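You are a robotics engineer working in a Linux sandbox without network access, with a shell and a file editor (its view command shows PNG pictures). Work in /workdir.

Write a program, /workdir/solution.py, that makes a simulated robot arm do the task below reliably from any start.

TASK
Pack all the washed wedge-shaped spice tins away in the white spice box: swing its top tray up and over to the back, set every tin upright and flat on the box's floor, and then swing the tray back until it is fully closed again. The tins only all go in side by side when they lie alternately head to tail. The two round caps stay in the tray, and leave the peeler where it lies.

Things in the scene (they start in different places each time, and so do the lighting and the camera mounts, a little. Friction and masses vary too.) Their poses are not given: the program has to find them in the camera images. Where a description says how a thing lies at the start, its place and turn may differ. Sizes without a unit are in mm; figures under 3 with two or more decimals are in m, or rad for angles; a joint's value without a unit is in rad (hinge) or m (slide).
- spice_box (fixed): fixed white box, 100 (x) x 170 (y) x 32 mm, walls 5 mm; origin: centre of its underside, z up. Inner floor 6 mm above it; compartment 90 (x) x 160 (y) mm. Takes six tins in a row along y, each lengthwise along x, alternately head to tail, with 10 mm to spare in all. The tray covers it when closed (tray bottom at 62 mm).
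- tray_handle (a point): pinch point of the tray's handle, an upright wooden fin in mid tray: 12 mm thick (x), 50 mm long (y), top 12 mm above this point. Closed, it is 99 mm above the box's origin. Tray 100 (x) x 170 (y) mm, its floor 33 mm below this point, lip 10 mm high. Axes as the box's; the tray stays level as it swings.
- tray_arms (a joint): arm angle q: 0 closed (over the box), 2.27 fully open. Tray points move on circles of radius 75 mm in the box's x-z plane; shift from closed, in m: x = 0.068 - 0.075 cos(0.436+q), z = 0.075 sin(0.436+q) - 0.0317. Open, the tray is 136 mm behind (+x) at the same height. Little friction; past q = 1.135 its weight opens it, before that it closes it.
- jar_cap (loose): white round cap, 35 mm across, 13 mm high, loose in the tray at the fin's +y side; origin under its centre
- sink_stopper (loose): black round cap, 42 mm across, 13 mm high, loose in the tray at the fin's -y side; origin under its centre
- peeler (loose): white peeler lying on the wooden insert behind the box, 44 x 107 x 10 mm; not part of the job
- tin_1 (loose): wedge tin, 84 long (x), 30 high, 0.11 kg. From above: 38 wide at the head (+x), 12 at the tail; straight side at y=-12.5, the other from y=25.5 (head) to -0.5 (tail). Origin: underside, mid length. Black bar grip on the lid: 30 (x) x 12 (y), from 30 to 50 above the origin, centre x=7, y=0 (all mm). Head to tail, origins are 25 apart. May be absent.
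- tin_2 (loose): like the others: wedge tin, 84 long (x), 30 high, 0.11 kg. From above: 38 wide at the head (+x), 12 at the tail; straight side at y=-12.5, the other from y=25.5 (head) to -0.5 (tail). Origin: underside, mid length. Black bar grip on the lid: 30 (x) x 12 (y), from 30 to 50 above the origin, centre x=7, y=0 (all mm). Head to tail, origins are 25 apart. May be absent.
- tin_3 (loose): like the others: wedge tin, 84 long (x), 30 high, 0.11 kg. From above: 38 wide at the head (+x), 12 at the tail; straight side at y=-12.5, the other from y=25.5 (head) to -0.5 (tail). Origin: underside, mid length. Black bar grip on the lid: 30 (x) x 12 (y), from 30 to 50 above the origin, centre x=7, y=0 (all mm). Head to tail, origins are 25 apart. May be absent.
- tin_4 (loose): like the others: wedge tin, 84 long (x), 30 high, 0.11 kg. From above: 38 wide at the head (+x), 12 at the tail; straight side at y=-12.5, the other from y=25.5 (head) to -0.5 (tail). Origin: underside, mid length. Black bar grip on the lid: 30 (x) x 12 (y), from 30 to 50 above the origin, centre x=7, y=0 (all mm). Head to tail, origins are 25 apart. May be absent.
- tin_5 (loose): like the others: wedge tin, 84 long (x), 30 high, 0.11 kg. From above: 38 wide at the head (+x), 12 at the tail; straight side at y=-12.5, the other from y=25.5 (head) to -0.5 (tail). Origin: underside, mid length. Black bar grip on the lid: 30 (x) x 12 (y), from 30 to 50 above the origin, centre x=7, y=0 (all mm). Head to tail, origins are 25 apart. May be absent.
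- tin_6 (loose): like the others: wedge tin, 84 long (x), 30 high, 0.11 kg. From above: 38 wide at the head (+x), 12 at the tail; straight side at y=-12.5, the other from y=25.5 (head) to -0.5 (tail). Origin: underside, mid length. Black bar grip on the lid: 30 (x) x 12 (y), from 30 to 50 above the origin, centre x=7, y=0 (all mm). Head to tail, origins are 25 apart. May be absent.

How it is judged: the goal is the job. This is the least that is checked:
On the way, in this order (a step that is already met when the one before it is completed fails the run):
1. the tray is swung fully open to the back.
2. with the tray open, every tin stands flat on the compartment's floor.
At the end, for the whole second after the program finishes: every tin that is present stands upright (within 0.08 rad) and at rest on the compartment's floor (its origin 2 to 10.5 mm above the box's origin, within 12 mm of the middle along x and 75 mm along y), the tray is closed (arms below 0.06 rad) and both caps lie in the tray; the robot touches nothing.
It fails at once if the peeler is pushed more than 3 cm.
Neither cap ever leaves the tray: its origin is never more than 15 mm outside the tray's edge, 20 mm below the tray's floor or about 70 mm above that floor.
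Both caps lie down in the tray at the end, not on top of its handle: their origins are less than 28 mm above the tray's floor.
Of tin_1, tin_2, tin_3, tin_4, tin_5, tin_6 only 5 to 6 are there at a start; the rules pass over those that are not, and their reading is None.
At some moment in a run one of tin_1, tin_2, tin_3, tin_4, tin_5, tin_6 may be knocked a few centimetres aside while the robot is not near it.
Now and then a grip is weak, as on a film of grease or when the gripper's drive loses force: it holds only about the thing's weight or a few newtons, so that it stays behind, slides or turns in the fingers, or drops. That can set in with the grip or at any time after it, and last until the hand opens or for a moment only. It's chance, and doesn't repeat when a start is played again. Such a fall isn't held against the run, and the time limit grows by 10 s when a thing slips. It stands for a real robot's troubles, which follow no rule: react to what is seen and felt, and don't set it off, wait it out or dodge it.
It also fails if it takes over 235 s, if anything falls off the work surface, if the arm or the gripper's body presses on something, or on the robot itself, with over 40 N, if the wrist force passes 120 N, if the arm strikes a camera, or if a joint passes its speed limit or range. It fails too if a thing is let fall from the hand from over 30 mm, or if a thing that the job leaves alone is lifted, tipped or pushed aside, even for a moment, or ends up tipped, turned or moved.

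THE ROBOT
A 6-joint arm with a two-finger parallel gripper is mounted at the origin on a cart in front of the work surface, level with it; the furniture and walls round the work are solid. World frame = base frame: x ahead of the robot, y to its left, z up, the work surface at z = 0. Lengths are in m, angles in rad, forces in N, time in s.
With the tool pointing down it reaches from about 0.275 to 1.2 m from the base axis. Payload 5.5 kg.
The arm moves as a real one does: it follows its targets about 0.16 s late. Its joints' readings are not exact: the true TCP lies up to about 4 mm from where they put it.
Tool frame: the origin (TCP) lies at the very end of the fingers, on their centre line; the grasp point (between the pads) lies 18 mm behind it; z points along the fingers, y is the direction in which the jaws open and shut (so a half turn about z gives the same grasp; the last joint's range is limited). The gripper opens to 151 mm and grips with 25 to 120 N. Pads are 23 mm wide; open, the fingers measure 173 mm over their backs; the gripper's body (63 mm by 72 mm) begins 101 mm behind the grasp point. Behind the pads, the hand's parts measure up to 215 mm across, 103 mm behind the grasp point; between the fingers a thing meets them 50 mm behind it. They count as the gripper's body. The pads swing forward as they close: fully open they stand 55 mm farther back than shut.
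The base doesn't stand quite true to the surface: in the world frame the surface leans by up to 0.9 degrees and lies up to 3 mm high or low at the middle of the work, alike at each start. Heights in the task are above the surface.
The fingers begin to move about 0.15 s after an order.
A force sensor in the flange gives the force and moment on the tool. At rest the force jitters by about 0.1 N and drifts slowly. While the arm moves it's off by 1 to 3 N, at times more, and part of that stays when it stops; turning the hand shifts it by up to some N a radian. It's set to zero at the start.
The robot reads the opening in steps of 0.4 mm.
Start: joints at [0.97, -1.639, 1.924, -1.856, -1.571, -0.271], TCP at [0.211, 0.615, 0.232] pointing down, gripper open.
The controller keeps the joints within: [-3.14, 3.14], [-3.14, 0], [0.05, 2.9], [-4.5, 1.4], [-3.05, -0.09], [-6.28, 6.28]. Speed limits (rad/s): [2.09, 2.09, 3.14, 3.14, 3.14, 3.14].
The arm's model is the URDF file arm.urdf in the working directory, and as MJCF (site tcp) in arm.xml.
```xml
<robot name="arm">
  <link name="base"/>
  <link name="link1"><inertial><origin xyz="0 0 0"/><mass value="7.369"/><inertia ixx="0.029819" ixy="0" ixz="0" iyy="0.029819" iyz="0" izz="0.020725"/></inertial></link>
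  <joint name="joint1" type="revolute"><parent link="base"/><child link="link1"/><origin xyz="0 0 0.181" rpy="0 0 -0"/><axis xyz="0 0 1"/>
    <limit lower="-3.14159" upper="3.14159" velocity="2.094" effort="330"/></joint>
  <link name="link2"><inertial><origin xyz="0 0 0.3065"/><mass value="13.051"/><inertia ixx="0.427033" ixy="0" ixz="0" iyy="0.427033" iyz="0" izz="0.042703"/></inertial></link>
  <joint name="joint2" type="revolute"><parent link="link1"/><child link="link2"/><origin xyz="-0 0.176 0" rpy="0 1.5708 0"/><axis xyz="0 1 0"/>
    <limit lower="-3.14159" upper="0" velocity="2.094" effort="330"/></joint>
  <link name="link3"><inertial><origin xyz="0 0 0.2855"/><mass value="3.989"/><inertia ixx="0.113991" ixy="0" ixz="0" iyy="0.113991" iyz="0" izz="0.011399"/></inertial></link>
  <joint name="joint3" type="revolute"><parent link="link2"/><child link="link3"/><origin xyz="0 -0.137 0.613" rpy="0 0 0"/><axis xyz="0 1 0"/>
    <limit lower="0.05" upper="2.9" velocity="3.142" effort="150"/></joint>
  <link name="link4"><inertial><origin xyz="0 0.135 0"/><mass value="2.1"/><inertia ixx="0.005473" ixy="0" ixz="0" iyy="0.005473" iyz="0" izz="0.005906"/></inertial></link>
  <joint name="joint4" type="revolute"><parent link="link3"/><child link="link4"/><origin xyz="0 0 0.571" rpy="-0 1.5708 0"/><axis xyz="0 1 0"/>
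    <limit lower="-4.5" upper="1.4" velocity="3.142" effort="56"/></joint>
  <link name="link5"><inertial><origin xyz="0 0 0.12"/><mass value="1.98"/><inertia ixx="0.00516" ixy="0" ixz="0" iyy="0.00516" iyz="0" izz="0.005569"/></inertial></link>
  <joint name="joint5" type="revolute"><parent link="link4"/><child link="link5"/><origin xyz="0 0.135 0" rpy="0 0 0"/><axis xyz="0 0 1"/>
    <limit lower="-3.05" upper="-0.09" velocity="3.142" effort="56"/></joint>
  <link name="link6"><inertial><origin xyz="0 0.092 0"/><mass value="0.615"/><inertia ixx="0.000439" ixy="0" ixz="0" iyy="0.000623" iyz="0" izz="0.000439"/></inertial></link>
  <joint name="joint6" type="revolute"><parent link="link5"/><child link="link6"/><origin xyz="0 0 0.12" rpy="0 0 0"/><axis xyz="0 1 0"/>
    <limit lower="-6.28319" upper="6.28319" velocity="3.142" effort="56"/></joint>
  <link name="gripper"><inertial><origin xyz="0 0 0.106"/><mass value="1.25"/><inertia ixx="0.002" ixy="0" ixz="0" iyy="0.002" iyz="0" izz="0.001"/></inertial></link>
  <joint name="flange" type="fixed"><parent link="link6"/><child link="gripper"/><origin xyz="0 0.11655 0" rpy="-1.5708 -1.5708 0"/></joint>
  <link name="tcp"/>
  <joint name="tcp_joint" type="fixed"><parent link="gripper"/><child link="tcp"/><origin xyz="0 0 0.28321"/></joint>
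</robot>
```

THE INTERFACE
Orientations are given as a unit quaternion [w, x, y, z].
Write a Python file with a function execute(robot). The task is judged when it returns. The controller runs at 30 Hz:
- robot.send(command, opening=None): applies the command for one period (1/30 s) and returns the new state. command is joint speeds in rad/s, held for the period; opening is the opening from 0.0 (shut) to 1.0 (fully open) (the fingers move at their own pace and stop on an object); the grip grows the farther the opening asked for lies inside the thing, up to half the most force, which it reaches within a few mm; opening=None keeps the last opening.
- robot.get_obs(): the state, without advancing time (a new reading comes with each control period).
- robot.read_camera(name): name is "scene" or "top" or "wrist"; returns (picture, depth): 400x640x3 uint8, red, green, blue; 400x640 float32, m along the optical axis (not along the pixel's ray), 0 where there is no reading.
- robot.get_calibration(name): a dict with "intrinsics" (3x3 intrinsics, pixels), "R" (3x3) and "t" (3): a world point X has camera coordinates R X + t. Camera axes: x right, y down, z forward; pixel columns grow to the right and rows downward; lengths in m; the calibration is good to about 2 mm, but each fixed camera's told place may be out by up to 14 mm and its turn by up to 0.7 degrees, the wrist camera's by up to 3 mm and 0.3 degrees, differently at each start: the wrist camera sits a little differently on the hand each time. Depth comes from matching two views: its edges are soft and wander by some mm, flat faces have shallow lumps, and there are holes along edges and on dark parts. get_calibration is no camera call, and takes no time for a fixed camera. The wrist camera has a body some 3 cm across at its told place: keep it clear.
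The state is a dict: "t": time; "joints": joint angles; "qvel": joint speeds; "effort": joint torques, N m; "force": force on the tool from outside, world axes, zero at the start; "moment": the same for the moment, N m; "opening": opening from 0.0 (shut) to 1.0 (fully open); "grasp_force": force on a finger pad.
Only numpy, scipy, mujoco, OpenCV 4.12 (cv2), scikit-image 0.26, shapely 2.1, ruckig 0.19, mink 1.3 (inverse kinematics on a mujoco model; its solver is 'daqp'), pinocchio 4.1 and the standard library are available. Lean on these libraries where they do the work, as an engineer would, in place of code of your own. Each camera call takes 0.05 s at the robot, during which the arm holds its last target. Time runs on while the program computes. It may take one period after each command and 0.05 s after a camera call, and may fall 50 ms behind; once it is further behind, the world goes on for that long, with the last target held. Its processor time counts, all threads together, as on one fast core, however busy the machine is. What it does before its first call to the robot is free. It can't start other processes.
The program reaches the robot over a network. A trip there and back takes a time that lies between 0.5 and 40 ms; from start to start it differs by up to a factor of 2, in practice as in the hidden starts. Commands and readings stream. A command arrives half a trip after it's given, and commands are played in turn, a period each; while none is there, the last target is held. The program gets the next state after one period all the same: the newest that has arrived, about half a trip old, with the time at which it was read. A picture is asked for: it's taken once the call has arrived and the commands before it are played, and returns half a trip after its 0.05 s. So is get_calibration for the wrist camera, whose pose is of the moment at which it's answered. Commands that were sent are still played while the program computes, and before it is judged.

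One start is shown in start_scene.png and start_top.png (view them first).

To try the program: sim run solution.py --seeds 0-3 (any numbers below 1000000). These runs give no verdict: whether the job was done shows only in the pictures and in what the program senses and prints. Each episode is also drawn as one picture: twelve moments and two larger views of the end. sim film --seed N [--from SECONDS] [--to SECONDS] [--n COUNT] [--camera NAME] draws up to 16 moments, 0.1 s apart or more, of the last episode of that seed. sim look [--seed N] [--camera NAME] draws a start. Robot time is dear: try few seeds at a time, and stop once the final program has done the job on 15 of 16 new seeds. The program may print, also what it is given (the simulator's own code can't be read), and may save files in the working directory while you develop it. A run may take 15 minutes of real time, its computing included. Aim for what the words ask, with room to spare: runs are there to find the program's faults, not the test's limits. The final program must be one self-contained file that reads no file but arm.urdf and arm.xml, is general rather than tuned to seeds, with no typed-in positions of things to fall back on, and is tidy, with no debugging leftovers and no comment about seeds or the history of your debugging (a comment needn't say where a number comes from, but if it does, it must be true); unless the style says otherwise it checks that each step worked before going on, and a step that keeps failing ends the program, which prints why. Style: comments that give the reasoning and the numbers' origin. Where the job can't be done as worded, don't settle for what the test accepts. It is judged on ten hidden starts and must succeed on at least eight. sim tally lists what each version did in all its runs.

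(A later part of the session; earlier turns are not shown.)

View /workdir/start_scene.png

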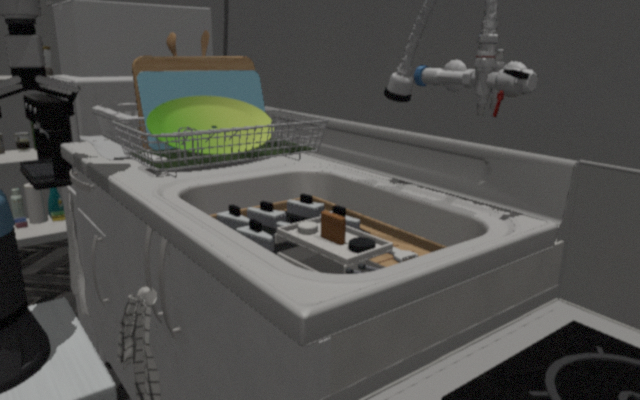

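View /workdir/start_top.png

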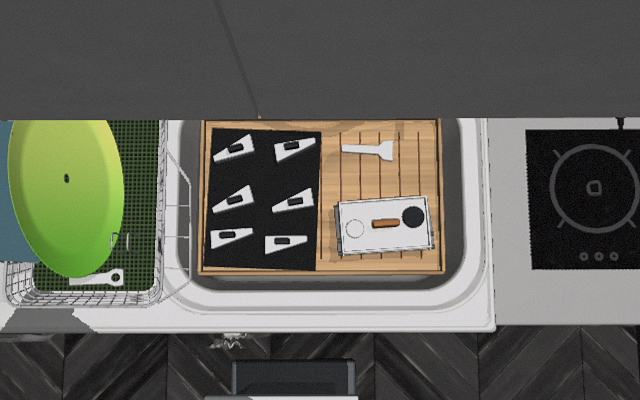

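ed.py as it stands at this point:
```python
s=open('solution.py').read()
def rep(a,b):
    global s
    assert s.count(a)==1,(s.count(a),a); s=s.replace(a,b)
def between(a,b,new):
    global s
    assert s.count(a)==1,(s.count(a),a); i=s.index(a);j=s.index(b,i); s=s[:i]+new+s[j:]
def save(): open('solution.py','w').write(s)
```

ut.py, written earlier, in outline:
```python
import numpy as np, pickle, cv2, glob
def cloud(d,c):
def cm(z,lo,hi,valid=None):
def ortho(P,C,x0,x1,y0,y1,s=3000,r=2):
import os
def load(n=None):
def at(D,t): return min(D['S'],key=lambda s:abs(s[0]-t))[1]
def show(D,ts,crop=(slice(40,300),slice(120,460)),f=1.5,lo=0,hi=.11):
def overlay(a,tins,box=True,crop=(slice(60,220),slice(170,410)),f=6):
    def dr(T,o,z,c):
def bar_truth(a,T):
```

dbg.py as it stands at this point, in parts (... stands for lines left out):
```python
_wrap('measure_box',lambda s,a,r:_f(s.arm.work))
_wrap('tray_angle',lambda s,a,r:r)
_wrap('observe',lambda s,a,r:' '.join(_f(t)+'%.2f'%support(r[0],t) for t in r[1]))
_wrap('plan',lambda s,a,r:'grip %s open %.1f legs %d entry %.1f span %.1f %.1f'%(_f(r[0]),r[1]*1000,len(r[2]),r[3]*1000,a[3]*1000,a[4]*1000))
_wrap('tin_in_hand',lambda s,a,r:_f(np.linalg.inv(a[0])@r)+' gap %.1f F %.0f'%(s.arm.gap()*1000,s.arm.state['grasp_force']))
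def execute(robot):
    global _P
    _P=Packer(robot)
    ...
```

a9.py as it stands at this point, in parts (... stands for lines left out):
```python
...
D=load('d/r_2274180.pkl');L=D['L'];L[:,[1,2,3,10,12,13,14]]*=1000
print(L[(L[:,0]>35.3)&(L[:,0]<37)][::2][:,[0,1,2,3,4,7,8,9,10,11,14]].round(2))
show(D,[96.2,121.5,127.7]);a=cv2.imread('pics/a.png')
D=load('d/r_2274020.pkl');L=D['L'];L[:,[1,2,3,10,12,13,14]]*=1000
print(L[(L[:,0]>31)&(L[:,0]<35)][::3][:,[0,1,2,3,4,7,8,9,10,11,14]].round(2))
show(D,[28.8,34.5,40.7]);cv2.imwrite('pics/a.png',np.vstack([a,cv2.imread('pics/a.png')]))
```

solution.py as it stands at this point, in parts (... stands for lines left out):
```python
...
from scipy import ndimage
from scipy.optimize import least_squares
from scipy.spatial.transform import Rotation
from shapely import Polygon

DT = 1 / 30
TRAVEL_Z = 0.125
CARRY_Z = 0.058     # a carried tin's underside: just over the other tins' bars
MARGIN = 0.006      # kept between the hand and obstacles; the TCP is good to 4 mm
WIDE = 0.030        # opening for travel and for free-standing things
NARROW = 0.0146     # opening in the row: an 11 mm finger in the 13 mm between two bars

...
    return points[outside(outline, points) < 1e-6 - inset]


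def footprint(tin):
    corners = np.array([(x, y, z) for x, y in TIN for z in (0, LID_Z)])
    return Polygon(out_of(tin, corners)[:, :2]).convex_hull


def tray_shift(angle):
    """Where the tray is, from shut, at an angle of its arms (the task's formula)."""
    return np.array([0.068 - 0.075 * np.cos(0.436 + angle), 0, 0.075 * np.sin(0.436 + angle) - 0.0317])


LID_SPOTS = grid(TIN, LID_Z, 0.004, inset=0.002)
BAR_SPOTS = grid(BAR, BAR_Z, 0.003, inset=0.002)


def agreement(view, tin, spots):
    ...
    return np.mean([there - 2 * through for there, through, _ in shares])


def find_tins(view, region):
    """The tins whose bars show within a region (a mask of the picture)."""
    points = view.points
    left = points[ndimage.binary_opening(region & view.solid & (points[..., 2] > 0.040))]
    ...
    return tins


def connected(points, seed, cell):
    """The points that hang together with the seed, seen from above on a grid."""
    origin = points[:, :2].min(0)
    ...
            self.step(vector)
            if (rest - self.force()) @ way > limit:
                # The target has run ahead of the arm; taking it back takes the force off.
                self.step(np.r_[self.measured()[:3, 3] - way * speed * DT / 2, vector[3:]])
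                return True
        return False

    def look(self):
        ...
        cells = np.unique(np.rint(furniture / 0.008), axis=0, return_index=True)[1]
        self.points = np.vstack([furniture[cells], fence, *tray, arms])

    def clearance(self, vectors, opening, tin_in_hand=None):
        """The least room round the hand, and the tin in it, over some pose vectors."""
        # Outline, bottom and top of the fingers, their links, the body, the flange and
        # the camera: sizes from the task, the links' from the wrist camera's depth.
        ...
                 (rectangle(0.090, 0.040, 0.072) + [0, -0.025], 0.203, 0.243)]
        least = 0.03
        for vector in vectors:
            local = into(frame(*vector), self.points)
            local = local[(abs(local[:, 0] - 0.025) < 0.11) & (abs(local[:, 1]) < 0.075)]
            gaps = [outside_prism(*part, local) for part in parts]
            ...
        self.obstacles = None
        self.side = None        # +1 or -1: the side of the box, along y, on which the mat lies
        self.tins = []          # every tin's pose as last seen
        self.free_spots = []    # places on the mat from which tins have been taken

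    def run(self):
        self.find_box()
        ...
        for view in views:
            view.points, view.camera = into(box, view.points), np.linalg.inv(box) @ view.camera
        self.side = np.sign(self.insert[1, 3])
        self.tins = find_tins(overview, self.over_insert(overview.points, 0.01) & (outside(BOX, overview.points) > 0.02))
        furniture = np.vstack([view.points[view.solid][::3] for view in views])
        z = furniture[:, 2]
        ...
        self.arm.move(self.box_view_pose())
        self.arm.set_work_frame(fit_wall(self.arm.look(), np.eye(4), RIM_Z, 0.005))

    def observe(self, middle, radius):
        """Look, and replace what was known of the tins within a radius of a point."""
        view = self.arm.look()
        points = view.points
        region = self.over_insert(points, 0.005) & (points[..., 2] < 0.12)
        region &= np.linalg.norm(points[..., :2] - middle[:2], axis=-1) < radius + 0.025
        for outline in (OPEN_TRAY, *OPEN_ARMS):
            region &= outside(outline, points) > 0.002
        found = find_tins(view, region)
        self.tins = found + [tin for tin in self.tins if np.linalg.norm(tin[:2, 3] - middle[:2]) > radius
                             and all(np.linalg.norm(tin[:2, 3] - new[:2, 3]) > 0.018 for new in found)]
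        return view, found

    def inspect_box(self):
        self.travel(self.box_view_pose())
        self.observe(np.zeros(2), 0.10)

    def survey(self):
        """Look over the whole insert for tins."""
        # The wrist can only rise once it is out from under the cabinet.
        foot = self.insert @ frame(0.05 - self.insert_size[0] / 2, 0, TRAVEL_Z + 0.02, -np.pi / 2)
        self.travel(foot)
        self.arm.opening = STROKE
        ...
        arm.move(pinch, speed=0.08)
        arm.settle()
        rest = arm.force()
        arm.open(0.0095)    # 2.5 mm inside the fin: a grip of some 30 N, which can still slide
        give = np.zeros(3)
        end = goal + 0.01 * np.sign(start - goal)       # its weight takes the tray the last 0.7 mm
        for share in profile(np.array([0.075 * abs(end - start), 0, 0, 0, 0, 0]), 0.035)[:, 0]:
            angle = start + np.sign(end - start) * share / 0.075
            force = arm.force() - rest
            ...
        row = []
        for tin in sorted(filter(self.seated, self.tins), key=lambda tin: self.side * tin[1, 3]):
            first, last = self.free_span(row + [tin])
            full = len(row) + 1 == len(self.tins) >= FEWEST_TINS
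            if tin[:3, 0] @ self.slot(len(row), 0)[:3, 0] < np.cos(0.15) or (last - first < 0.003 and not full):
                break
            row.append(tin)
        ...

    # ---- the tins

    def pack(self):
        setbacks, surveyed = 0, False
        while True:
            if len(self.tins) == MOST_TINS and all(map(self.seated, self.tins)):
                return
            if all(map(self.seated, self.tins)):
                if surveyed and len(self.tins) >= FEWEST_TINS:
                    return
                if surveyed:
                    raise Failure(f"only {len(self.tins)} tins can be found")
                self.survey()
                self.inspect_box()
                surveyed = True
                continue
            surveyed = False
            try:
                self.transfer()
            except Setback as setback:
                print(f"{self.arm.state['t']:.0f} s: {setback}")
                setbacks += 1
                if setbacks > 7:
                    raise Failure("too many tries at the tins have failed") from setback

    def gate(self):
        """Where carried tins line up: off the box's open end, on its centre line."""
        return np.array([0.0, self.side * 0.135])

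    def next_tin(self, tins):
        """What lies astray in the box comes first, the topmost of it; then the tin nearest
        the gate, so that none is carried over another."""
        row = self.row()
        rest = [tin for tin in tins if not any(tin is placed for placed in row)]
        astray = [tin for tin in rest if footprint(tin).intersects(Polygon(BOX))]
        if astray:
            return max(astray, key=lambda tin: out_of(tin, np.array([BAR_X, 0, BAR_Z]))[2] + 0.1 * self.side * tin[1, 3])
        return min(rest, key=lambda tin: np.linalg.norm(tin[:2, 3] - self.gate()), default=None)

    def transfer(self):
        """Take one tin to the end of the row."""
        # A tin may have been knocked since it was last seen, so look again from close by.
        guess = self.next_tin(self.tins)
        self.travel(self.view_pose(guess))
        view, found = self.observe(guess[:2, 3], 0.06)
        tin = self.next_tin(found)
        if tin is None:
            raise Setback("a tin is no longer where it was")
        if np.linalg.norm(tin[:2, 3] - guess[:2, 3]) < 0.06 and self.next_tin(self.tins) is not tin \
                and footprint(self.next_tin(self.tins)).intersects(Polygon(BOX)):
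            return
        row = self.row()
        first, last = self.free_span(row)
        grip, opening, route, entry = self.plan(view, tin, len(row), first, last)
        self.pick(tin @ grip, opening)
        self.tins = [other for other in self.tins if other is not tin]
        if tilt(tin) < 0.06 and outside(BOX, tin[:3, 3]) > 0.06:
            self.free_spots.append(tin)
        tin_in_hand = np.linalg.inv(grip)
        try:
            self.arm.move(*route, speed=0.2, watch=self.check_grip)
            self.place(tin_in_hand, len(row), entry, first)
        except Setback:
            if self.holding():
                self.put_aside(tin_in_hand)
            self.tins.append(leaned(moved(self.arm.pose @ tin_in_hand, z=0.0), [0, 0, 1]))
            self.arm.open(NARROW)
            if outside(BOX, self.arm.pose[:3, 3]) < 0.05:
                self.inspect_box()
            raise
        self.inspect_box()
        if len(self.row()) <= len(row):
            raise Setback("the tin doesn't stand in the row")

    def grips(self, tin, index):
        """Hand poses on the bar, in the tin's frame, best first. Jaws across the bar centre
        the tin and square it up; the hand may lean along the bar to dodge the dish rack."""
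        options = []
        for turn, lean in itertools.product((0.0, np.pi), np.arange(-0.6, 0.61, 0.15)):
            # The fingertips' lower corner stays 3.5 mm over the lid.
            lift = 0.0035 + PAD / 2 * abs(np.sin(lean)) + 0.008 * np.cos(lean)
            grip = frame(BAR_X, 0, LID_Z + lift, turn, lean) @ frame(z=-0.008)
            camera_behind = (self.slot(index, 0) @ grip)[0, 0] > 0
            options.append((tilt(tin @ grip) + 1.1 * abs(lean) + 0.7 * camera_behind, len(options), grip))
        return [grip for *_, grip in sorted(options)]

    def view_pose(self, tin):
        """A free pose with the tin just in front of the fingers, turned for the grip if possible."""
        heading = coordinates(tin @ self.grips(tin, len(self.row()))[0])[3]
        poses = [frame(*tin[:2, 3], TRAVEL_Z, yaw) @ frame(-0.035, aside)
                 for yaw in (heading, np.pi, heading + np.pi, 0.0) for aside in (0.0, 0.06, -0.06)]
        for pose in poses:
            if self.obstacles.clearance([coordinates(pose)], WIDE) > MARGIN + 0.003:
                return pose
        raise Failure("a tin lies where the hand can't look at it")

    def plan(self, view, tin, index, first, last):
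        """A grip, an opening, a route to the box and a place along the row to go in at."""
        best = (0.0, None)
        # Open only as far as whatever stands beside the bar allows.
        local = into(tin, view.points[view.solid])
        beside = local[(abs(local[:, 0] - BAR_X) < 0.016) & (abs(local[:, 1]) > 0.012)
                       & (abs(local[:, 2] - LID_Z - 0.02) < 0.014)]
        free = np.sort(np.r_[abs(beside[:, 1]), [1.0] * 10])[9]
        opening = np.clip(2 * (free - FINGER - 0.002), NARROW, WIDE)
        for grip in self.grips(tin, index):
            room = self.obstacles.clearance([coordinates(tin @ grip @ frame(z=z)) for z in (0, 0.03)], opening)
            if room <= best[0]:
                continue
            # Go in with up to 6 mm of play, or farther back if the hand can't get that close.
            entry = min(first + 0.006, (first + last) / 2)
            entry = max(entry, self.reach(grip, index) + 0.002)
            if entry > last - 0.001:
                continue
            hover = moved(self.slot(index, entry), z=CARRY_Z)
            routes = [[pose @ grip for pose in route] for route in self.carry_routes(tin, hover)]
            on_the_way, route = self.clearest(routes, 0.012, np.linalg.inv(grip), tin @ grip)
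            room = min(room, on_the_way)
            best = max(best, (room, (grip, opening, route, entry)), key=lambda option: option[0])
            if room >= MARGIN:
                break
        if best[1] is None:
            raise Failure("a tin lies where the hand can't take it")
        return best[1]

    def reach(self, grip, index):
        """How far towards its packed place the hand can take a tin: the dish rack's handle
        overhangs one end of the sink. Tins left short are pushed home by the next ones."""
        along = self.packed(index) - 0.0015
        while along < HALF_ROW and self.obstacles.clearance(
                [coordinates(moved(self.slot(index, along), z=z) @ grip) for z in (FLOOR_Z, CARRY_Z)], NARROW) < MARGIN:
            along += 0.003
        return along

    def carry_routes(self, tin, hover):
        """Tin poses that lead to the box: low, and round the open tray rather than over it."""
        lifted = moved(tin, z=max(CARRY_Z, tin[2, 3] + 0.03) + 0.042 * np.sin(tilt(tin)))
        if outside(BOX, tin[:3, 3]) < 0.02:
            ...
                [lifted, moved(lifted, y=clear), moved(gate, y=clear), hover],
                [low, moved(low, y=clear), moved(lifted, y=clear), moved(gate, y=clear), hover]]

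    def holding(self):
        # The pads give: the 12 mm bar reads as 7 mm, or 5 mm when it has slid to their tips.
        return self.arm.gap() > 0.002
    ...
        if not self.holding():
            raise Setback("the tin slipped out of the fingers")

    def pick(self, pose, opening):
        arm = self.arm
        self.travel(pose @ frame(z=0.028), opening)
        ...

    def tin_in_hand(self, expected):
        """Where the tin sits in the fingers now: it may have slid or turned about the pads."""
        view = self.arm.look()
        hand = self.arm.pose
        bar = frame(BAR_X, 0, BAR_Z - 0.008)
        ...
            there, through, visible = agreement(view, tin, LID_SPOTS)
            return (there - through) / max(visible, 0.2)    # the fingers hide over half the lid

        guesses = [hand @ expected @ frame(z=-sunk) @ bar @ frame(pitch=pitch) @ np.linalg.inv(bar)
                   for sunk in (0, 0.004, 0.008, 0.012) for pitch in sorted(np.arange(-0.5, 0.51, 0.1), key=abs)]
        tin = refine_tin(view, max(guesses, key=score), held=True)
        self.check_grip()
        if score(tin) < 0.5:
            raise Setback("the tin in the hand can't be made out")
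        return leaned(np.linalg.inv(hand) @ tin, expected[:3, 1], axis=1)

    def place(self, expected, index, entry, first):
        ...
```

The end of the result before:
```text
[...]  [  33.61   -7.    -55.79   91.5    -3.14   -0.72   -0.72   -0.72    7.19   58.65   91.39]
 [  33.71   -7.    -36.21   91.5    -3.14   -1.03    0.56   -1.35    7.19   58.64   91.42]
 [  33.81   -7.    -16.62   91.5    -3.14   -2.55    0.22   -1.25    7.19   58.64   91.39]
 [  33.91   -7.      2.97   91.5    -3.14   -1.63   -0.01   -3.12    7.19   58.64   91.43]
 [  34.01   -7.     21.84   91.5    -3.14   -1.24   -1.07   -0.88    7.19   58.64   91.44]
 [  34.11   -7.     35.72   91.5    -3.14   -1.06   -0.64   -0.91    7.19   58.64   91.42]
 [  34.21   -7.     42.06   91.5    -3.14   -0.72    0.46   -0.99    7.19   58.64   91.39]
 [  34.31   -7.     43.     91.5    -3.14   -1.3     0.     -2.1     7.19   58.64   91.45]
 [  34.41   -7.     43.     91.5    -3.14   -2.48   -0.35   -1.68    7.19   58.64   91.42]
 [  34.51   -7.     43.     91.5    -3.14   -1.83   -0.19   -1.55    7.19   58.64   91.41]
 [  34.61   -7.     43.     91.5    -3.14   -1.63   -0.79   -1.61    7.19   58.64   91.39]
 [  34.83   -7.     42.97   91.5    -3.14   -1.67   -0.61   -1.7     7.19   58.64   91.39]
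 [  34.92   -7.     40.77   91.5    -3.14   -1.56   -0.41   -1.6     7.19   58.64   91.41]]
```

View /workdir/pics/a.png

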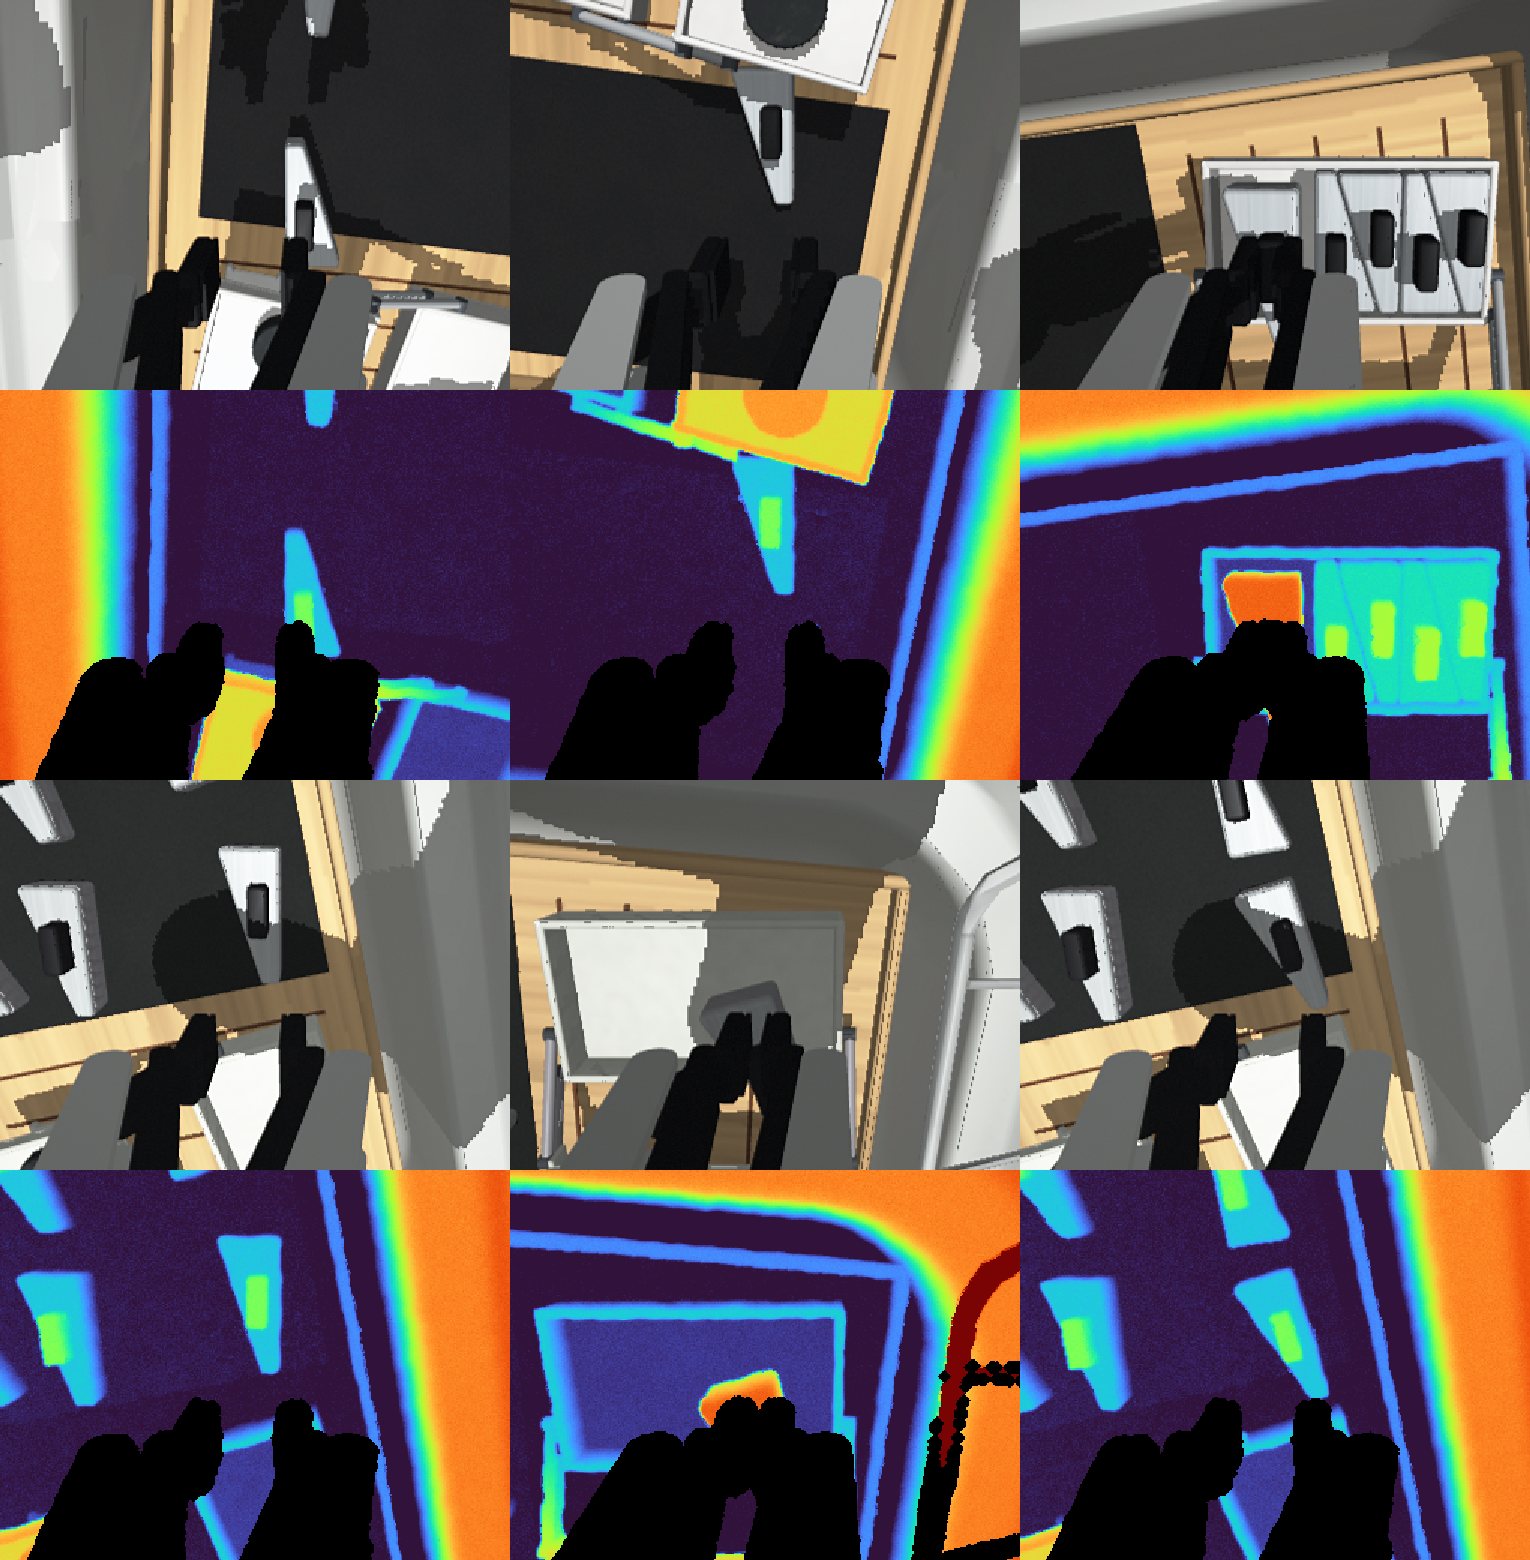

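```bash
cd /workdir; python3 - <<'E'
from ed import *
# ---- geometry
between('def footprint(tin):','def tray_shift','''CORNERS = np.array([(x, y, z) for x, y in TIN for z in (0, LID_Z)] + [(x, y, BAR_Z) for x, y in BAR])


def footprint(tin):
    return MultiPoint(out_of(tin, CORNERS)[:, :2]).convex_hull


def lowest_at(tin, z):
    """The tin raised or lowered until its lowest corner is at a height."""
    return frame(z=z - out_of(tin, CORNERS)[:, 2].min()) @ tin


def bar_top(tin):
    return out_of(tin, np.array([BAR_X, 0, BAR_Z]))


def apart(pose, other):
    return np.linalg.norm(pose[:2, 3] - other[:2, 3])


''')
rep("from shapely import Polygon","from shapely import MultiPoint, Polygon")
rep("def find_tins(view, region):\n    \"\"\"The tins whose bars","def find_standing_tins(view, region):\n    \"\"\"The upright or slightly leaning tins whose bars")
rep("self.tins = find_tins(overview, self.over_insert(overview.points, 0.01) & (outside(BOX, overview.points) > 0.02))",
"""beside_box = self.over_insert(overview.points, 0.01) & (outside(BOX, overview.points) > 0.02)
        self.tins = find_standing_tins(overview, beside_box)
        self.count = max(self.count, len(self.tins))""")
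rep('''def connected(points''','''def find_fallen_tins(view, region, standing):
    """The tins that lean or lie on a side: large lumps that nothing else explains."""
    points = view.points
    lumps = region & view.solid & (points[..., 2] > 0.014)      # above the 10 mm peeler
    lumps &= (abs(outside(BOX, points) + 0.0025) > 0.005) | (points[..., 2] > RIM_Z + 0.003)
    left = points[ndimage.binary_opening(lumps)]
    for tin in standing:
        left = left[outside_tin(into(tin, left)) > 0.005]
    tins = []
    while len(left) > 100:
        lump = connected(left, left[left[:, 2].argmax()], 0.005)
        pixel = np.linalg.norm(lump[0] - view.camera[:3, 3]) / view.intrinsics[0, 0]
        if len(lump) * pixel ** 2 > 0.0009:     # well under half of a tin's smallest long face
            tins += fit_fallen_tin(view, lump[::len(lump) // 80 + 1])
        left = left[~np.isin(left[:, 0], lump[:, 0])]
    return tins


def fit_fallen_tin(view, points):
    """A list of the pose, if there is one, in which a tin explains the points."""
    # Slide tins of all orientations, about 15 degrees apart, towards the points.
    turns = Rotation.random(3000, random_state=0).as_matrix()
    turns = turns[turns[:, 2, 2] > -0.25]
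    middle = np.array([0.007, 0.001, 0.019])
    local = (points - points.mean(0) + [0, 0, 0.012]) @ turns + middle
    for _ in range(3):
        gaps = outside_tin(local)
        normals = np.stack([outside_tin(local + nudge) - gaps for nudge in np.eye(3) * 1e-4], axis=-1) * 1e4
        local -= 1.3 * (gaps[..., None] * normals).mean(1, keepdims=True)
    best = np.argsort(abs(outside_tin(local)).mean(1))[:14]

    def nudged(tin, change):
        return tin @ frame(*change)

    def errors(change, tin):
        tin = nudged(tin, change)
        return np.r_[outside_tin(into(tin, points)), np.minimum(out_of(tin, CORNERS)[:, 2], 0)]

    def score(tin):
        explained = np.mean(abs(outside_tin(into(tin, points))) < 0.002)
        return explained - 2 * agreement(view, tin, BODY_SPOTS)[1] + 0.5 * agreement(view, tin, BAR_SPOTS)[0]

    tins = []
    for turn, moved_points in zip(turns[best], local[best]):
        tin = frame(*points[0] - turn @ moved_points[0])
        tin[:3, :3] = turn
        tins.append(nudged(tin, least_squares(errors, np.zeros(6), args=(tin,), loss="soft_l1", f_scale=0.001,
                                              x_scale=[1, 1, 1, 30, 30, 30], max_nfev=15).x))
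    tin = max(tins, key=score)
    if tilt(tin) < 0.7:     # the lid shows, and its edges are more exact than the lump
        tin = max(refine_tin(view, tin), tin, key=lambda pose: support(view, pose))
    return [tin] if score(tin) > 0.9 else []


def connected(points''')
rep('''BAR_SPOTS = grid(BAR, BAR_Z, 0.003, inset=0.002)
''','''BAR_SPOTS = grid(BAR, BAR_Z - 0.002, 0.003, inset=0.002)
BODY_SPOTS = np.vstack([grid(TIN, z, 0.006, inset=0.002) for z in (0.003, 0.015, 0.027)] + [BAR_SPOTS])
''')
# ---- probe
rep('''vector[3:]])
                return True''','''vector[3:]])
                self.wait(0.17)
                return True''')
# ---- obstacles
rep('''    def clearance(self, vectors, opening, tin_in_hand=None):
        """The least room round the hand, and the tin in it, over some pose vectors."""''','''    def clearance(self, vectors, opening, tin_in_hand=None, points=None):
        """The least room round the hand, and the tin in it, over some pose vectors: from
        the fixed obstacles, or from the points given."""''')
rep("local = into(frame(*vector), self.points)","local = into(frame(*vector), self.points if points is None else points)")
rep('''        self.free_spots = []    # places on the mat from which tins have been taken
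''','''        self.count = FEWEST_TINS    # how many there are at least
        self.held = None        # the pose, in the hand's frame, of the tin that was gripped
''')
between('    def observe(self','    def survey(self):','''    def observe(self, middle, radius):
        """Look for tins within a radius of a point and bring the list of them up to date."""
        view = self.arm.look()
        points = view.points
        region = self.over_insert(points, 0.005) & (points[..., 2] < 0.12)
        region &= np.linalg.norm(points[..., :2] - middle, axis=-1) < radius
        for outline in (OPEN_TRAY, *OPEN_ARMS):
            region &= (outside(outline, points) > 0.002) | (points[..., 2] > LIP_Z + 0.04)
        found = find_standing_tins(view, region)
        # The insert's own rim is 20 mm high and lies within 15 mm of its edge.
        found += find_fallen_tins(view, region & self.over_insert(points, 0.018), found)
        self.tins = found + [tin for tin in self.tins if agreement(view, tin, BAR_SPOTS)[1] < 0.5
                             and all(np.linalg.norm(bar_top(tin) - bar_top(new)) > 0.018 for new in found)]
        return view, found

    def inspect_box(self):
        self.travel(self.box_view_pose())
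        self.tins = [tin for tin in self.tins if outside(BOX, bar_top(tin)) > 0]
        return self.observe(np.zeros(2), 0.13)

''')
rep('''        arm.open(0.0095)    # 2.5 mm inside the fin: a grip of some 30 N, which can still slide
''','''        arm.open(0.0095)    # 2.5 mm inside the fin: a grip of some 30 N, which can still slide
        if arm.state["grasp_force"] < 12:
            raise Setback("no firm grip on the fin")
''')
rep("last - first < 0.003 and not full","last - first < 0.005 and not full")
rep("full = len(row) + 1 == len(self.tins) >= FEWEST_TINS","full = len(row) + 1 >= max(len(self.tins), self.count)")
between('    def pack(self):','    def reach(self','''    def pack(self):
        searched = False
        for _ in range(3 * MOST_TINS + 2):      # leaves two more tries a tin
            try:
                seated = sum(map(self.seated, self.tins))
                if seated == MOST_TINS or (searched and seated == len(self.tins) >= self.count):
                    return
                if seated < len(self.tins):
                    searched = False
                    self.transfer()
                elif searched:
                    raise Failure(f"only {seated} of {self.count} tins can be found")
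                else:
                    self.survey()
                    self.inspect_box()
                    searched = True
            except Setback as setback:
                print(f"{self.arm.state['t']:.0f} s: {setback}")
                self.empty_hand()
        raise Failure("too many tries at the tins have failed")

    def gate(self):
        """Where carried tins line up: off the box's open end, on its centre line."""
        return frame(0, self.side * 0.135)

    def unpacked(self):
        """The tins not in the row: those astray in or on the box, and the others."""
        row = self.row()
        astray, others = [], []
        for tin in self.tins:
            if not any(tin is placed for placed in row):
                (astray if footprint(tin).intersects(Polygon(BOX)) else others).append(tin)
        return astray, others

    def next_tin(self):
        """What is astray comes first, from the top; then the tin nearest the gate, so that
        none is carried over another."""
        astray, others = self.unpacked()
        if astray:
            return max(astray, key=lambda tin: tin[2, 3] + 0.1 * self.side * tin[1, 3])
        return min(others, key=lambda tin: apart(tin, self.gate()), default=None)

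    def forget(self, tin):
        self.tins = [other for other in self.tins if other is not tin]

    def transfer(self):
        """Take one tin to the end of the row."""
        # A tin may have been knocked since it was last seen, so look again from close by.
        guess = self.next_tin()
        if outside(COMPARTMENT, bar_top(guess)) < 0:
            view, found = self.inspect_box()
        else:
            self.travel(self.view_pose(guess))
            self.forget(guess)
            view, found = self.observe(guess[:2, 3], 0.09)
        tin = self.next_tin()
        if not any(tin is new for new in found) or apart(tin, guess) > 0.07:
            print(f"{self.arm.state['t']:.0f} s: a tin has moved")
            return

        index = len(self.row())
        first, last = self.free_span(self.row())
        slot_is_free = all(other is tin for other in self.unpacked()[0])
        opening = self.opening_for(view, tin)
        plan = self.plan(tin, opening, index, first, last) if slot_is_free and tilt(tin) < 0.15 else None
        if plan is None:
            # It leans, lies, or can't go straight to its place: stand it on the mat first.
            self.pick(tin, *self.rescue_grip(view, tin, opening))
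            self.set_down()
            return
        grip, route, entry = plan
        self.pick(tin, grip, opening)
        self.arm.move(*route, speed=0.2, watch=self.check_grip)
        self.place(index, entry)
        self.inspect_box()
        if len(self.row()) <= index:
            raise Setback("the tin doesn't stand in the row")

    @staticmethod
    def grip(turn, lean, depth):
        """A hand pose in the tin's frame: turned about the bar, leaning along the pads' faces,
        with the fingertips `depth` past the point leaned about and 2 mm over the lid."""
        height = LID_Z + 0.002 + PAD / 2 * abs(np.sin(lean)) + depth * np.cos(lean)
        return frame(BAR_X, 0, height, turn) @ frame(pitch=lean) @ frame(z=-depth)

    def grips(self, index):
        """Grips across the bar, which centre the tin and square it up, best first: upright
        unless the hand must lean away from the dish rack, and with the camera ending up on
        the robot's side of the box, from where the box was measured."""
        def cost(grip):
            return tilt(grip) + 0.4 * ((self.slot(index, 0) @ grip)[0, 0] > 0)

        return sorted((self.grip(turn, lean, 0.008) for turn in (0.0, np.pi)
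                       for lean in np.linspace(-0.45, 0.45, 7)), key=cost)

    def view_pose(self, tin):
        """A free pose with the tin in front of the fingers, turned for the grip if possible."""
        heading = coordinates(tin @ self.grips(len(self.row()))[0])[3]
        for yaw, ahead, aside in itertools.product((heading, np.pi, heading + np.pi, 0.0), (0.055, 0.03), (0, 0.06, -0.06)):
            pose = frame(*tin[:2, 3], TRAVEL_Z, yaw) @ frame(-ahead, aside)
            if self.obstacles.clearance([coordinates(pose)], WIDE) > 2 * MARGIN:
                return pose
        raise Failure("a tin lies where the hand can't look at it")

    @staticmethod
    def opening_for(view, tin):
        """How far the jaws may open across a tin's bar, given what stands beside it."""
        local = into(tin, view.points[view.solid])
        beside = local[(abs(local[:, 0] - BAR_X) < 0.016) & (abs(local[:, 1]) > 0.012)
                       & (abs(local[:, 2] - BAR_Z) < 0.014)]
        nearest = np.sort(np.r_[abs(beside[:, 1]), [1.0] * 10])[9]      # the tenth, to skip strays
        return np.clip(2 * (nearest - FINGER - 0.002), NARROW, WIDE)

    def plan(self, tin, opening, index, first, last):
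        """A grip, a route to the box and a place along the row to go in at, or None."""
        most_room, best = 0.002, None
        for grip in self.grips(index):
            room = self.obstacles.clearance([coordinates(tin @ grip @ frame(z=z)) for z in (0, 0.03)], opening)
            if room <= most_room:
                continue
            # Go in with up to 6 mm of play, or farther back if the hand can't get that close.
            entry = max(min(first + 0.006, (first + last) / 2), self.reach(grip, index) + 0.002)
            if entry > last - 0.002:
                continue
            hover = moved(self.slot(index, entry), z=CARRY_Z)
            routes = [[pose @ grip for pose in route] for route in self.carry_routes(tin, hover)]
            on_the_way, route = self.clearest(routes, 0.012, np.linalg.inv(grip), tin @ grip)
            if min(room, on_the_way) > most_room:
                most_room, best = min(room, on_the_way), (grip, route, entry)
            if most_room >= MARGIN:
                break
        return best

''')
between('    def carry_routes(','    def holding(','''    def carry_routes(self, tin, end):
        """Lists of tin poses that lead to a pose at carrying height. They go low, so that a
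        tin that drops lands on its foot, and round the open tray rather than over it."""
        lifted = lowest_at(tin, CARRY_Z)
        if max(outside(BOX, tin[:3, 3]), outside(BOX, end[:3, 3])) < 0:
            return [[lifted, end]]
        gate_x, gate_y = self.gate()[:2, 3]
        gate = moved(end, gate_x, gate_y)
        clear = self.side * max(self.side * tin[1, 3], 0.165)
        routes = [[lifted, gate, end],
                  [lifted, moved(lifted, gate_x, gate_y), gate, end],
                  [lifted, moved(lifted, y=clear), moved(gate, y=clear), end]]
        if outside(BOX, tin[:3, 3]) > 0.03:     # draw it out from under the tray's edge first
            low = frame(z=0.004) @ tin
            routes.append([low, moved(low, y=clear), moved(lifted, y=clear), moved(gate, y=clear), end])
        return routes

''')
between('    def pick(self','        view = self.arm.look()\n        hand =','''    def pick(self, tin, grip, opening):
        arm = self.arm
        self.travel(tin @ grip @ frame(z=0.028), opening)
        arm.opening = opening
        arm.settle()
        if arm.probe(tin @ grip, speed=0.04, limit=8):
            raise Setback("the fingers came down on something")
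        arm.open(0.0)
        gap, force = arm.gap(), arm.state["grasp_force"]
        if not self.holding() or gap > opening - 0.003 or force < 20:
            arm.open(opening)
            raise Setback(f"no firm grip on the bar ({gap * 1000:.0f} mm, {force:.0f} N)")
        self.forget(tin)
        self.held = np.linalg.inv(grip)

    def release(self, opening):
        """Let go, note where the tin should now be, and draw the fingers off its bar."""
        arm = self.arm
        self.tins.append(arm.pose @ self.held)
        self.held = None
        arm.open(opening)
        arm.move(arm.pose @ frame(z=0.024), speed=0.08)

    def measure_held(self):
        """See where the tin sits in the fingers now: it may have slid or turned on the pads."""
''')
rep("hand @ expected @ frame(z=-sunk)","hand @ self.held @ frame(z=-sunk)")
between("        return leaned(np.linalg.inv(hand) @ tin, expected","def execute",'''        self.held = leaned(np.linalg.inv(hand) @ tin, self.held[:3, 1], axis=1)

    def place(self, index, entry):
        """From above the row's end: lower the tin, slide it home and let go."""
        arm = self.arm
        slot = self.slot(index, entry)
        for _ in range(2):
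            self.measure_held()
            grip = np.linalg.inv(self.held)
            if self.obstacles.clearance([coordinates(slot @ grip)], NARROW) < 0.002:
                raise Setback("the tin has turned too far in the fingers")
            # Feel the way from 6 mm above the row's lids to just above the floor.
            arm.move(slot @ frame(z=LID_Z + 0.006) @ grip, speed=0.1, watch=self.check_grip)
            arm.settle()
            blocked = arm.probe(slot @ frame(z=0.0015) @ grip, speed=0.03, limit=6)
            self.check_grip()
            if not blocked or (arm.pose @ self.held)[2, 3] < FLOOR_Z + 0.004:
                break
            arm.move(moved(slot, z=CARRY_Z) @ grip, speed=0.1, watch=self.check_grip)
        else:
            raise Setback("the tin doesn't go in")

        if index < MOST_TINS - 1:
            # Slide up to the row and push it home: briskly, then slowly for the last 4.5 mm.
            # Four tins drag with under 5 N, so a force above that means a closed row.
            home = self.reach(grip, index)
            for along, speed, limit in ((home + 0.0045, 0.025, 10), (home, 0.006, 6)):
                goal = moved(arm.pose, y=(self.slot(index, along) @ grip)[1, 3])
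                if along < entry and arm.probe(goal, speed, limit):
                    arm.move(frame(y=self.side * 0.0008) @ arm.pose)    # room for the finger to open
                    arm.settle()
                    break
        arm.probe(frame(z=-0.0035) @ arm.pose, speed=0.008, limit=3)
        self.release(NARROW)

    # ---- putting things right

    def empty_hand(self):
        """After a setback: set down the tin that is still held, or note where it was lost."""
        if self.held is None:
            return
        if self.holding():
            try:
                self.set_down()
                return
            except Setback as setback:
                if self.holding():
                    raise Failure(f"a tin can't be set down: {setback}") from setback
        if self.held is not None:
            self.tins.append(moved(self.arm.measured() @ self.held, z=0.0))
            self.held = None

    def rescue_grip(self, view, tin, opening):
        """A grip and an opening for a tin in any pose. If the bar's sides are out of reach
        its ends are used, leaning as far towards the tin's own up as the hand can."""
        options = sorted(((grip, opening) for grip in self.grips(0)), key=lambda option: tilt(tin @ option[0]))
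        level = np.clip(np.arctan(-tin[2, 0] / (tin[2, 1] + 1e-9)), -0.35, 0.35)    # keeps the jaws level
        for lean, turn in itertools.product(sorted(np.linspace(-1.6, 1.6, 33), key=abs), (-np.pi / 2, np.pi / 2)):
            options.append((self.grip(level + turn, lean, 0.003), 0.044))
        around = view.points[view.solid]
        around = around[abs(outside_tin(into(tin, around)) - 0.06) < 0.055]     # all but the tin itself
        for grip, opening in options:
            poses = [coordinates(tin @ grip @ frame(z=z)) for z in (0, 0.03)]
            if (tilt(tin @ grip) < MOST_LEAN and self.obstacles.clearance(poses, opening) > MARGIN
                    and (opening <= WIDE and tilt(tin) < 0.15
                         or self.obstacles.clearance(poses, opening, points=around) > 0)):
                return grip, opening
        raise Failure("a tin lies where the hand can't take it")

    def set_down(self):
        """Put the held tin on a free spot on the mat's side, as upright as the hand can lean."""
        arm = self.arm
        grip = np.linalg.inv(self.held)
        # A tin rights itself from up to 0.55 rad (its centre of mass over its bottom edge).
        # If that can't be had with room to spare it is laid down again for a better grip.
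        short = max(0.0, tilt(grip) - MOST_LEAN)
        short = short if short < 0.4 else tilt(grip)
        axis = np.cross(grip[:3, 2], [0, 0, 1])
        attitude = np.eye(4)
        attitude[:3, :3] = Rotation.from_rotvec(short * axis / (np.linalg.norm(axis) + 1e-9)).as_matrix()

        taken = MultiPoint([(1.0, 1.0)]).union(Polygon(rectangle(0.30, 0.21, 0.07)))    # box, tray, peeler
        for tin in self.tins:
            taken = taken.union(footprint(tin))
        spots = [frame(x, y, 0, yaw) @ attitude for x, y, _ in out_of(self.insert, grid(
            rectangle(*self.insert_size), 0, 0.025, inset=0.06)) if self.side * y > 0.13
            for yaw in np.arange(8) * np.pi / 4]
        spots.sort(key=lambda spot: 0.1 * apart(spot, self.gate()) - min(footprint(spot).distance(taken), 0.03))
        others = np.vstack([out_of(tin, CORNERS) for tin in self.tins] + [np.ones((1, 3))])
        opening = arm.gap() + 0.014
        for spot in spots[:150]:
            down = lowest_at(spot, 0.0) @ grip
            if (footprint(spot).distance(taken) < 0.008
                    or self.obstacles.clearance([coordinates(down)], opening) < MARGIN
                    or self.obstacles.clearance([coordinates(down)], opening, points=others) < MARGIN):
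                continue
            routes = self.carry_routes(arm.pose @ self.held, lowest_at(spot, CARRY_Z))
            room, route = self.clearest([[pose @ grip for pose in route] for route in routes], arm.gap(), self.held)
            if room < 0.002:
                continue
            arm.move(*route, speed=0.2, watch=self.check_grip)
            arm.settle()
            arm.probe(frame(z=-0.004) @ down, speed=0.03, limit=5)
            # Contact higher than the tin can have slid means that something is in the way.
            if arm.pose[2, 3] < down[2, 3] + 0.018:
                self.release(opening)
                return
            taken = taken.union(footprint(spot))
        raise Failure("there is nowhere to set the tin down")


''')
rep("WIDE = 0.030 ","MOST_LEAN = 0.65    # rad; beyond it the hand's body is as low as the sink's rim\nWIDE = 0.030 ")
rep("taken = MultiPoint([(1.0, 1.0)]).union(Polygon(rectangle(0.30, 0.21, 0.07)))    # box, tray, peeler","taken = Polygon(rectangle(0.30, 0.21, 0.09))    # the box, the open tray and the peeler under it")
save()
d=open('dbg.py').read()
i=d.index("_wrap('plan'");j=d.index("def execute")
d=d[:i]+'''_wrap('plan',lambda s,a,r:r and 'grip %s open %.1f legs %d entry %.1f span %.1f %.1f'%(_f(r[0]),a[1]*1000,len(r[1]),r[2]*1000,a[3]*1000,a[4]*1000))
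_wrap('measure_held',lambda s,a,r:_f(s.held)+' gap %.1f F %.0f'%(s.arm.gap()*1000,s.arm.state['grasp_force']))
_wrap('rescue_grip',lambda s,a,r:(_f(r[0]),r[1],'hand',_f(a[1]@r[0])))
_wrap('set_down',lambda s,a,r:(_f(s.tins[-1]),'hand',_f(s.arm.pose)))
'''+d[j:]
open('dbg.py','w').write(d)
E
cat > syn.py <<'E'
# synthetic test of the fallen-tin search
from ut import *
from solution import *
import time
D=load('d/r_2274020.pkl');a=at(D,27.0);K,cam,hand=a[2:];rng=np.random.default_rng(0)
def cast(T):
    v,u=np.indices((400,640));r=np.dstack([u,v,np.ones(u.shape)])@np.linalg.inv(K).T@cam[:3,:3].T@T[:3,:3];o=into(T,cam[:3,3]);best=np.full(u.shape,9.)
    for ol,z0,z1 in((TIN,0,.03),(BAR,0,.05)):
        e=np.roll(ol,-1,0)-ol;n=e[:,::-1]*[1,-1];N=np.vstack([np.c_[n,np.zeros(4)],[0,0,1],[0,0,-1]]);c=np.r_[(ol*n).sum(1),z1,-z0]
        dn=r@N.T;t=(c-N@o)/dn;ti=np.where(dn<0,t,-9).max(-1);to=np.where(dn>0,t,9).min(-1);best=np.where(ti<to,np.minimum(best,ti),best)
    return best
for i in range(16):
    pr=[(0,np.pi/2),(0,0),(rng.uniform(-.6,.6),rng.uniform(-.2,.2)),(rng.uniform(-.3,.3),rng.uniform(-1.3,1.3))][i%4]
    T=frame(rng.uniform(-.02,.01),rng.uniform(-.03,.03),0,rng.uniform(-.2,.2)+np.pi*(i//4%2))@(frame(0,0,0,0,*pr) if i%4!=1 else frame(roll=-np.pi/2)@frame(yaw=-.3))
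    T=lowest_at(T,.006);d=cast(T)
    d0=a[1].copy();m=(d<d0)|((d0==0)&(d<1));d0[m]=d[m]+rng.normal(0,.0006,m.sum());k=cv2.dilate(m.astype(np.uint8),np.ones((3,3)))>0;d0[k]=cv2.GaussianBlur(np.where(d0>0,d0,.34),(0,0),.8)[k]
    V=View(a[0],d0,K,cam,hand);reg=outside(BOX,V.points)<0;t=time.time();S=find_standing_tins(V,reg);F=find_fallen_tins(V,reg,S)
    print(coordinates(T)[3:].round(2),len(S),len(F),[(round(np.linalg.norm(bar_top(f)-bar_top(T))*1000,1),round(np.degrees(Rotation.from_matrix(f[:3,:3].T@T[:3,:3]).magnitude()),1)) for f in S+F],round(time.time()-t,2))
E
OMP_NUM_THREADS=1 python3 syn.py; for s in 4 5 6 7 8 9 10 11; do sim look --seed $s --camera top; done
```

```text
[0.04 0.   1.57] 0 1 [(np.float64(0.4), np.float64(0.6))] 1.14
[-0.09 -0.3  -1.57] 0 1 [(np.float64(3.4), np.float64(5.3))] 0.98
[ 0.02 -0.57 -0.02] 1 0 [(np.float64(0.4), np.float64(0.4))] 0.14
[-0.13 -0.07 -0.1 ] 1 0 [(np.float64(0.7), np.float64(0.1))] 0.11
[-3.07  0.    1.57] 0 1 [(np.float64(1.6), np.float64(0.3))] 0.69
[-2.98 -0.3  -1.57] 0 1 [(np.float64(0.9), np.float64(0.2))] 0.62
[-3.32  0.06 -0.09] 1 0 [(np.float64(0.7), np.float64(0.3))] 0.07
[-2.98 -0.28  0.06] 1 0 [(np.float64(0.4), np.float64(0.3))] 0.07
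[0.11 0.   1.57] 0 1 [(np.float64(0.9), np.float64(0.5))] 0.77
[ 0.02 -0.3  -1.57] 0 1 [(np.float64(2.6), np.float64(3.5))] 0.57
[ 0.15  0.54 -0.04] 1 0 [(np.float64(1.1), np.float64(1.5))] 0.13
[-0.06 -0.16  0.86] 0 1 [(np.float64(0.6), np.float64(0.3))] 1.05
[-3.22  0.    1.57] 0 1 [(np.float64(0.8), np.float64(0.4))] 0.63
[-3.13 -0.3  -1.57] 0 1 [(np.float64(1.8), np.float64(0.2))] 0.57
[-3.09  0.57 -0.04] 1 0 [(np.float64(0.7), np.float64(0.3))] 0.25
[-3.01 -0.26 -0.88] 0 1 [(np.float64(0.1), np.float64(0.1))] 1.04
picture: /workdir/pics/look_5.png
picture: /workdir/pics/look_6.png
picture: /workdir/pics/look_7.png
picture: /workdir/pics/look_8.png
picture: /workdir/pics/look_9.png
picture: /workdir/pics/look_10.png
picture: /workdir/pics/look_11.png
picture: /workdir/pics/look_12.png
```

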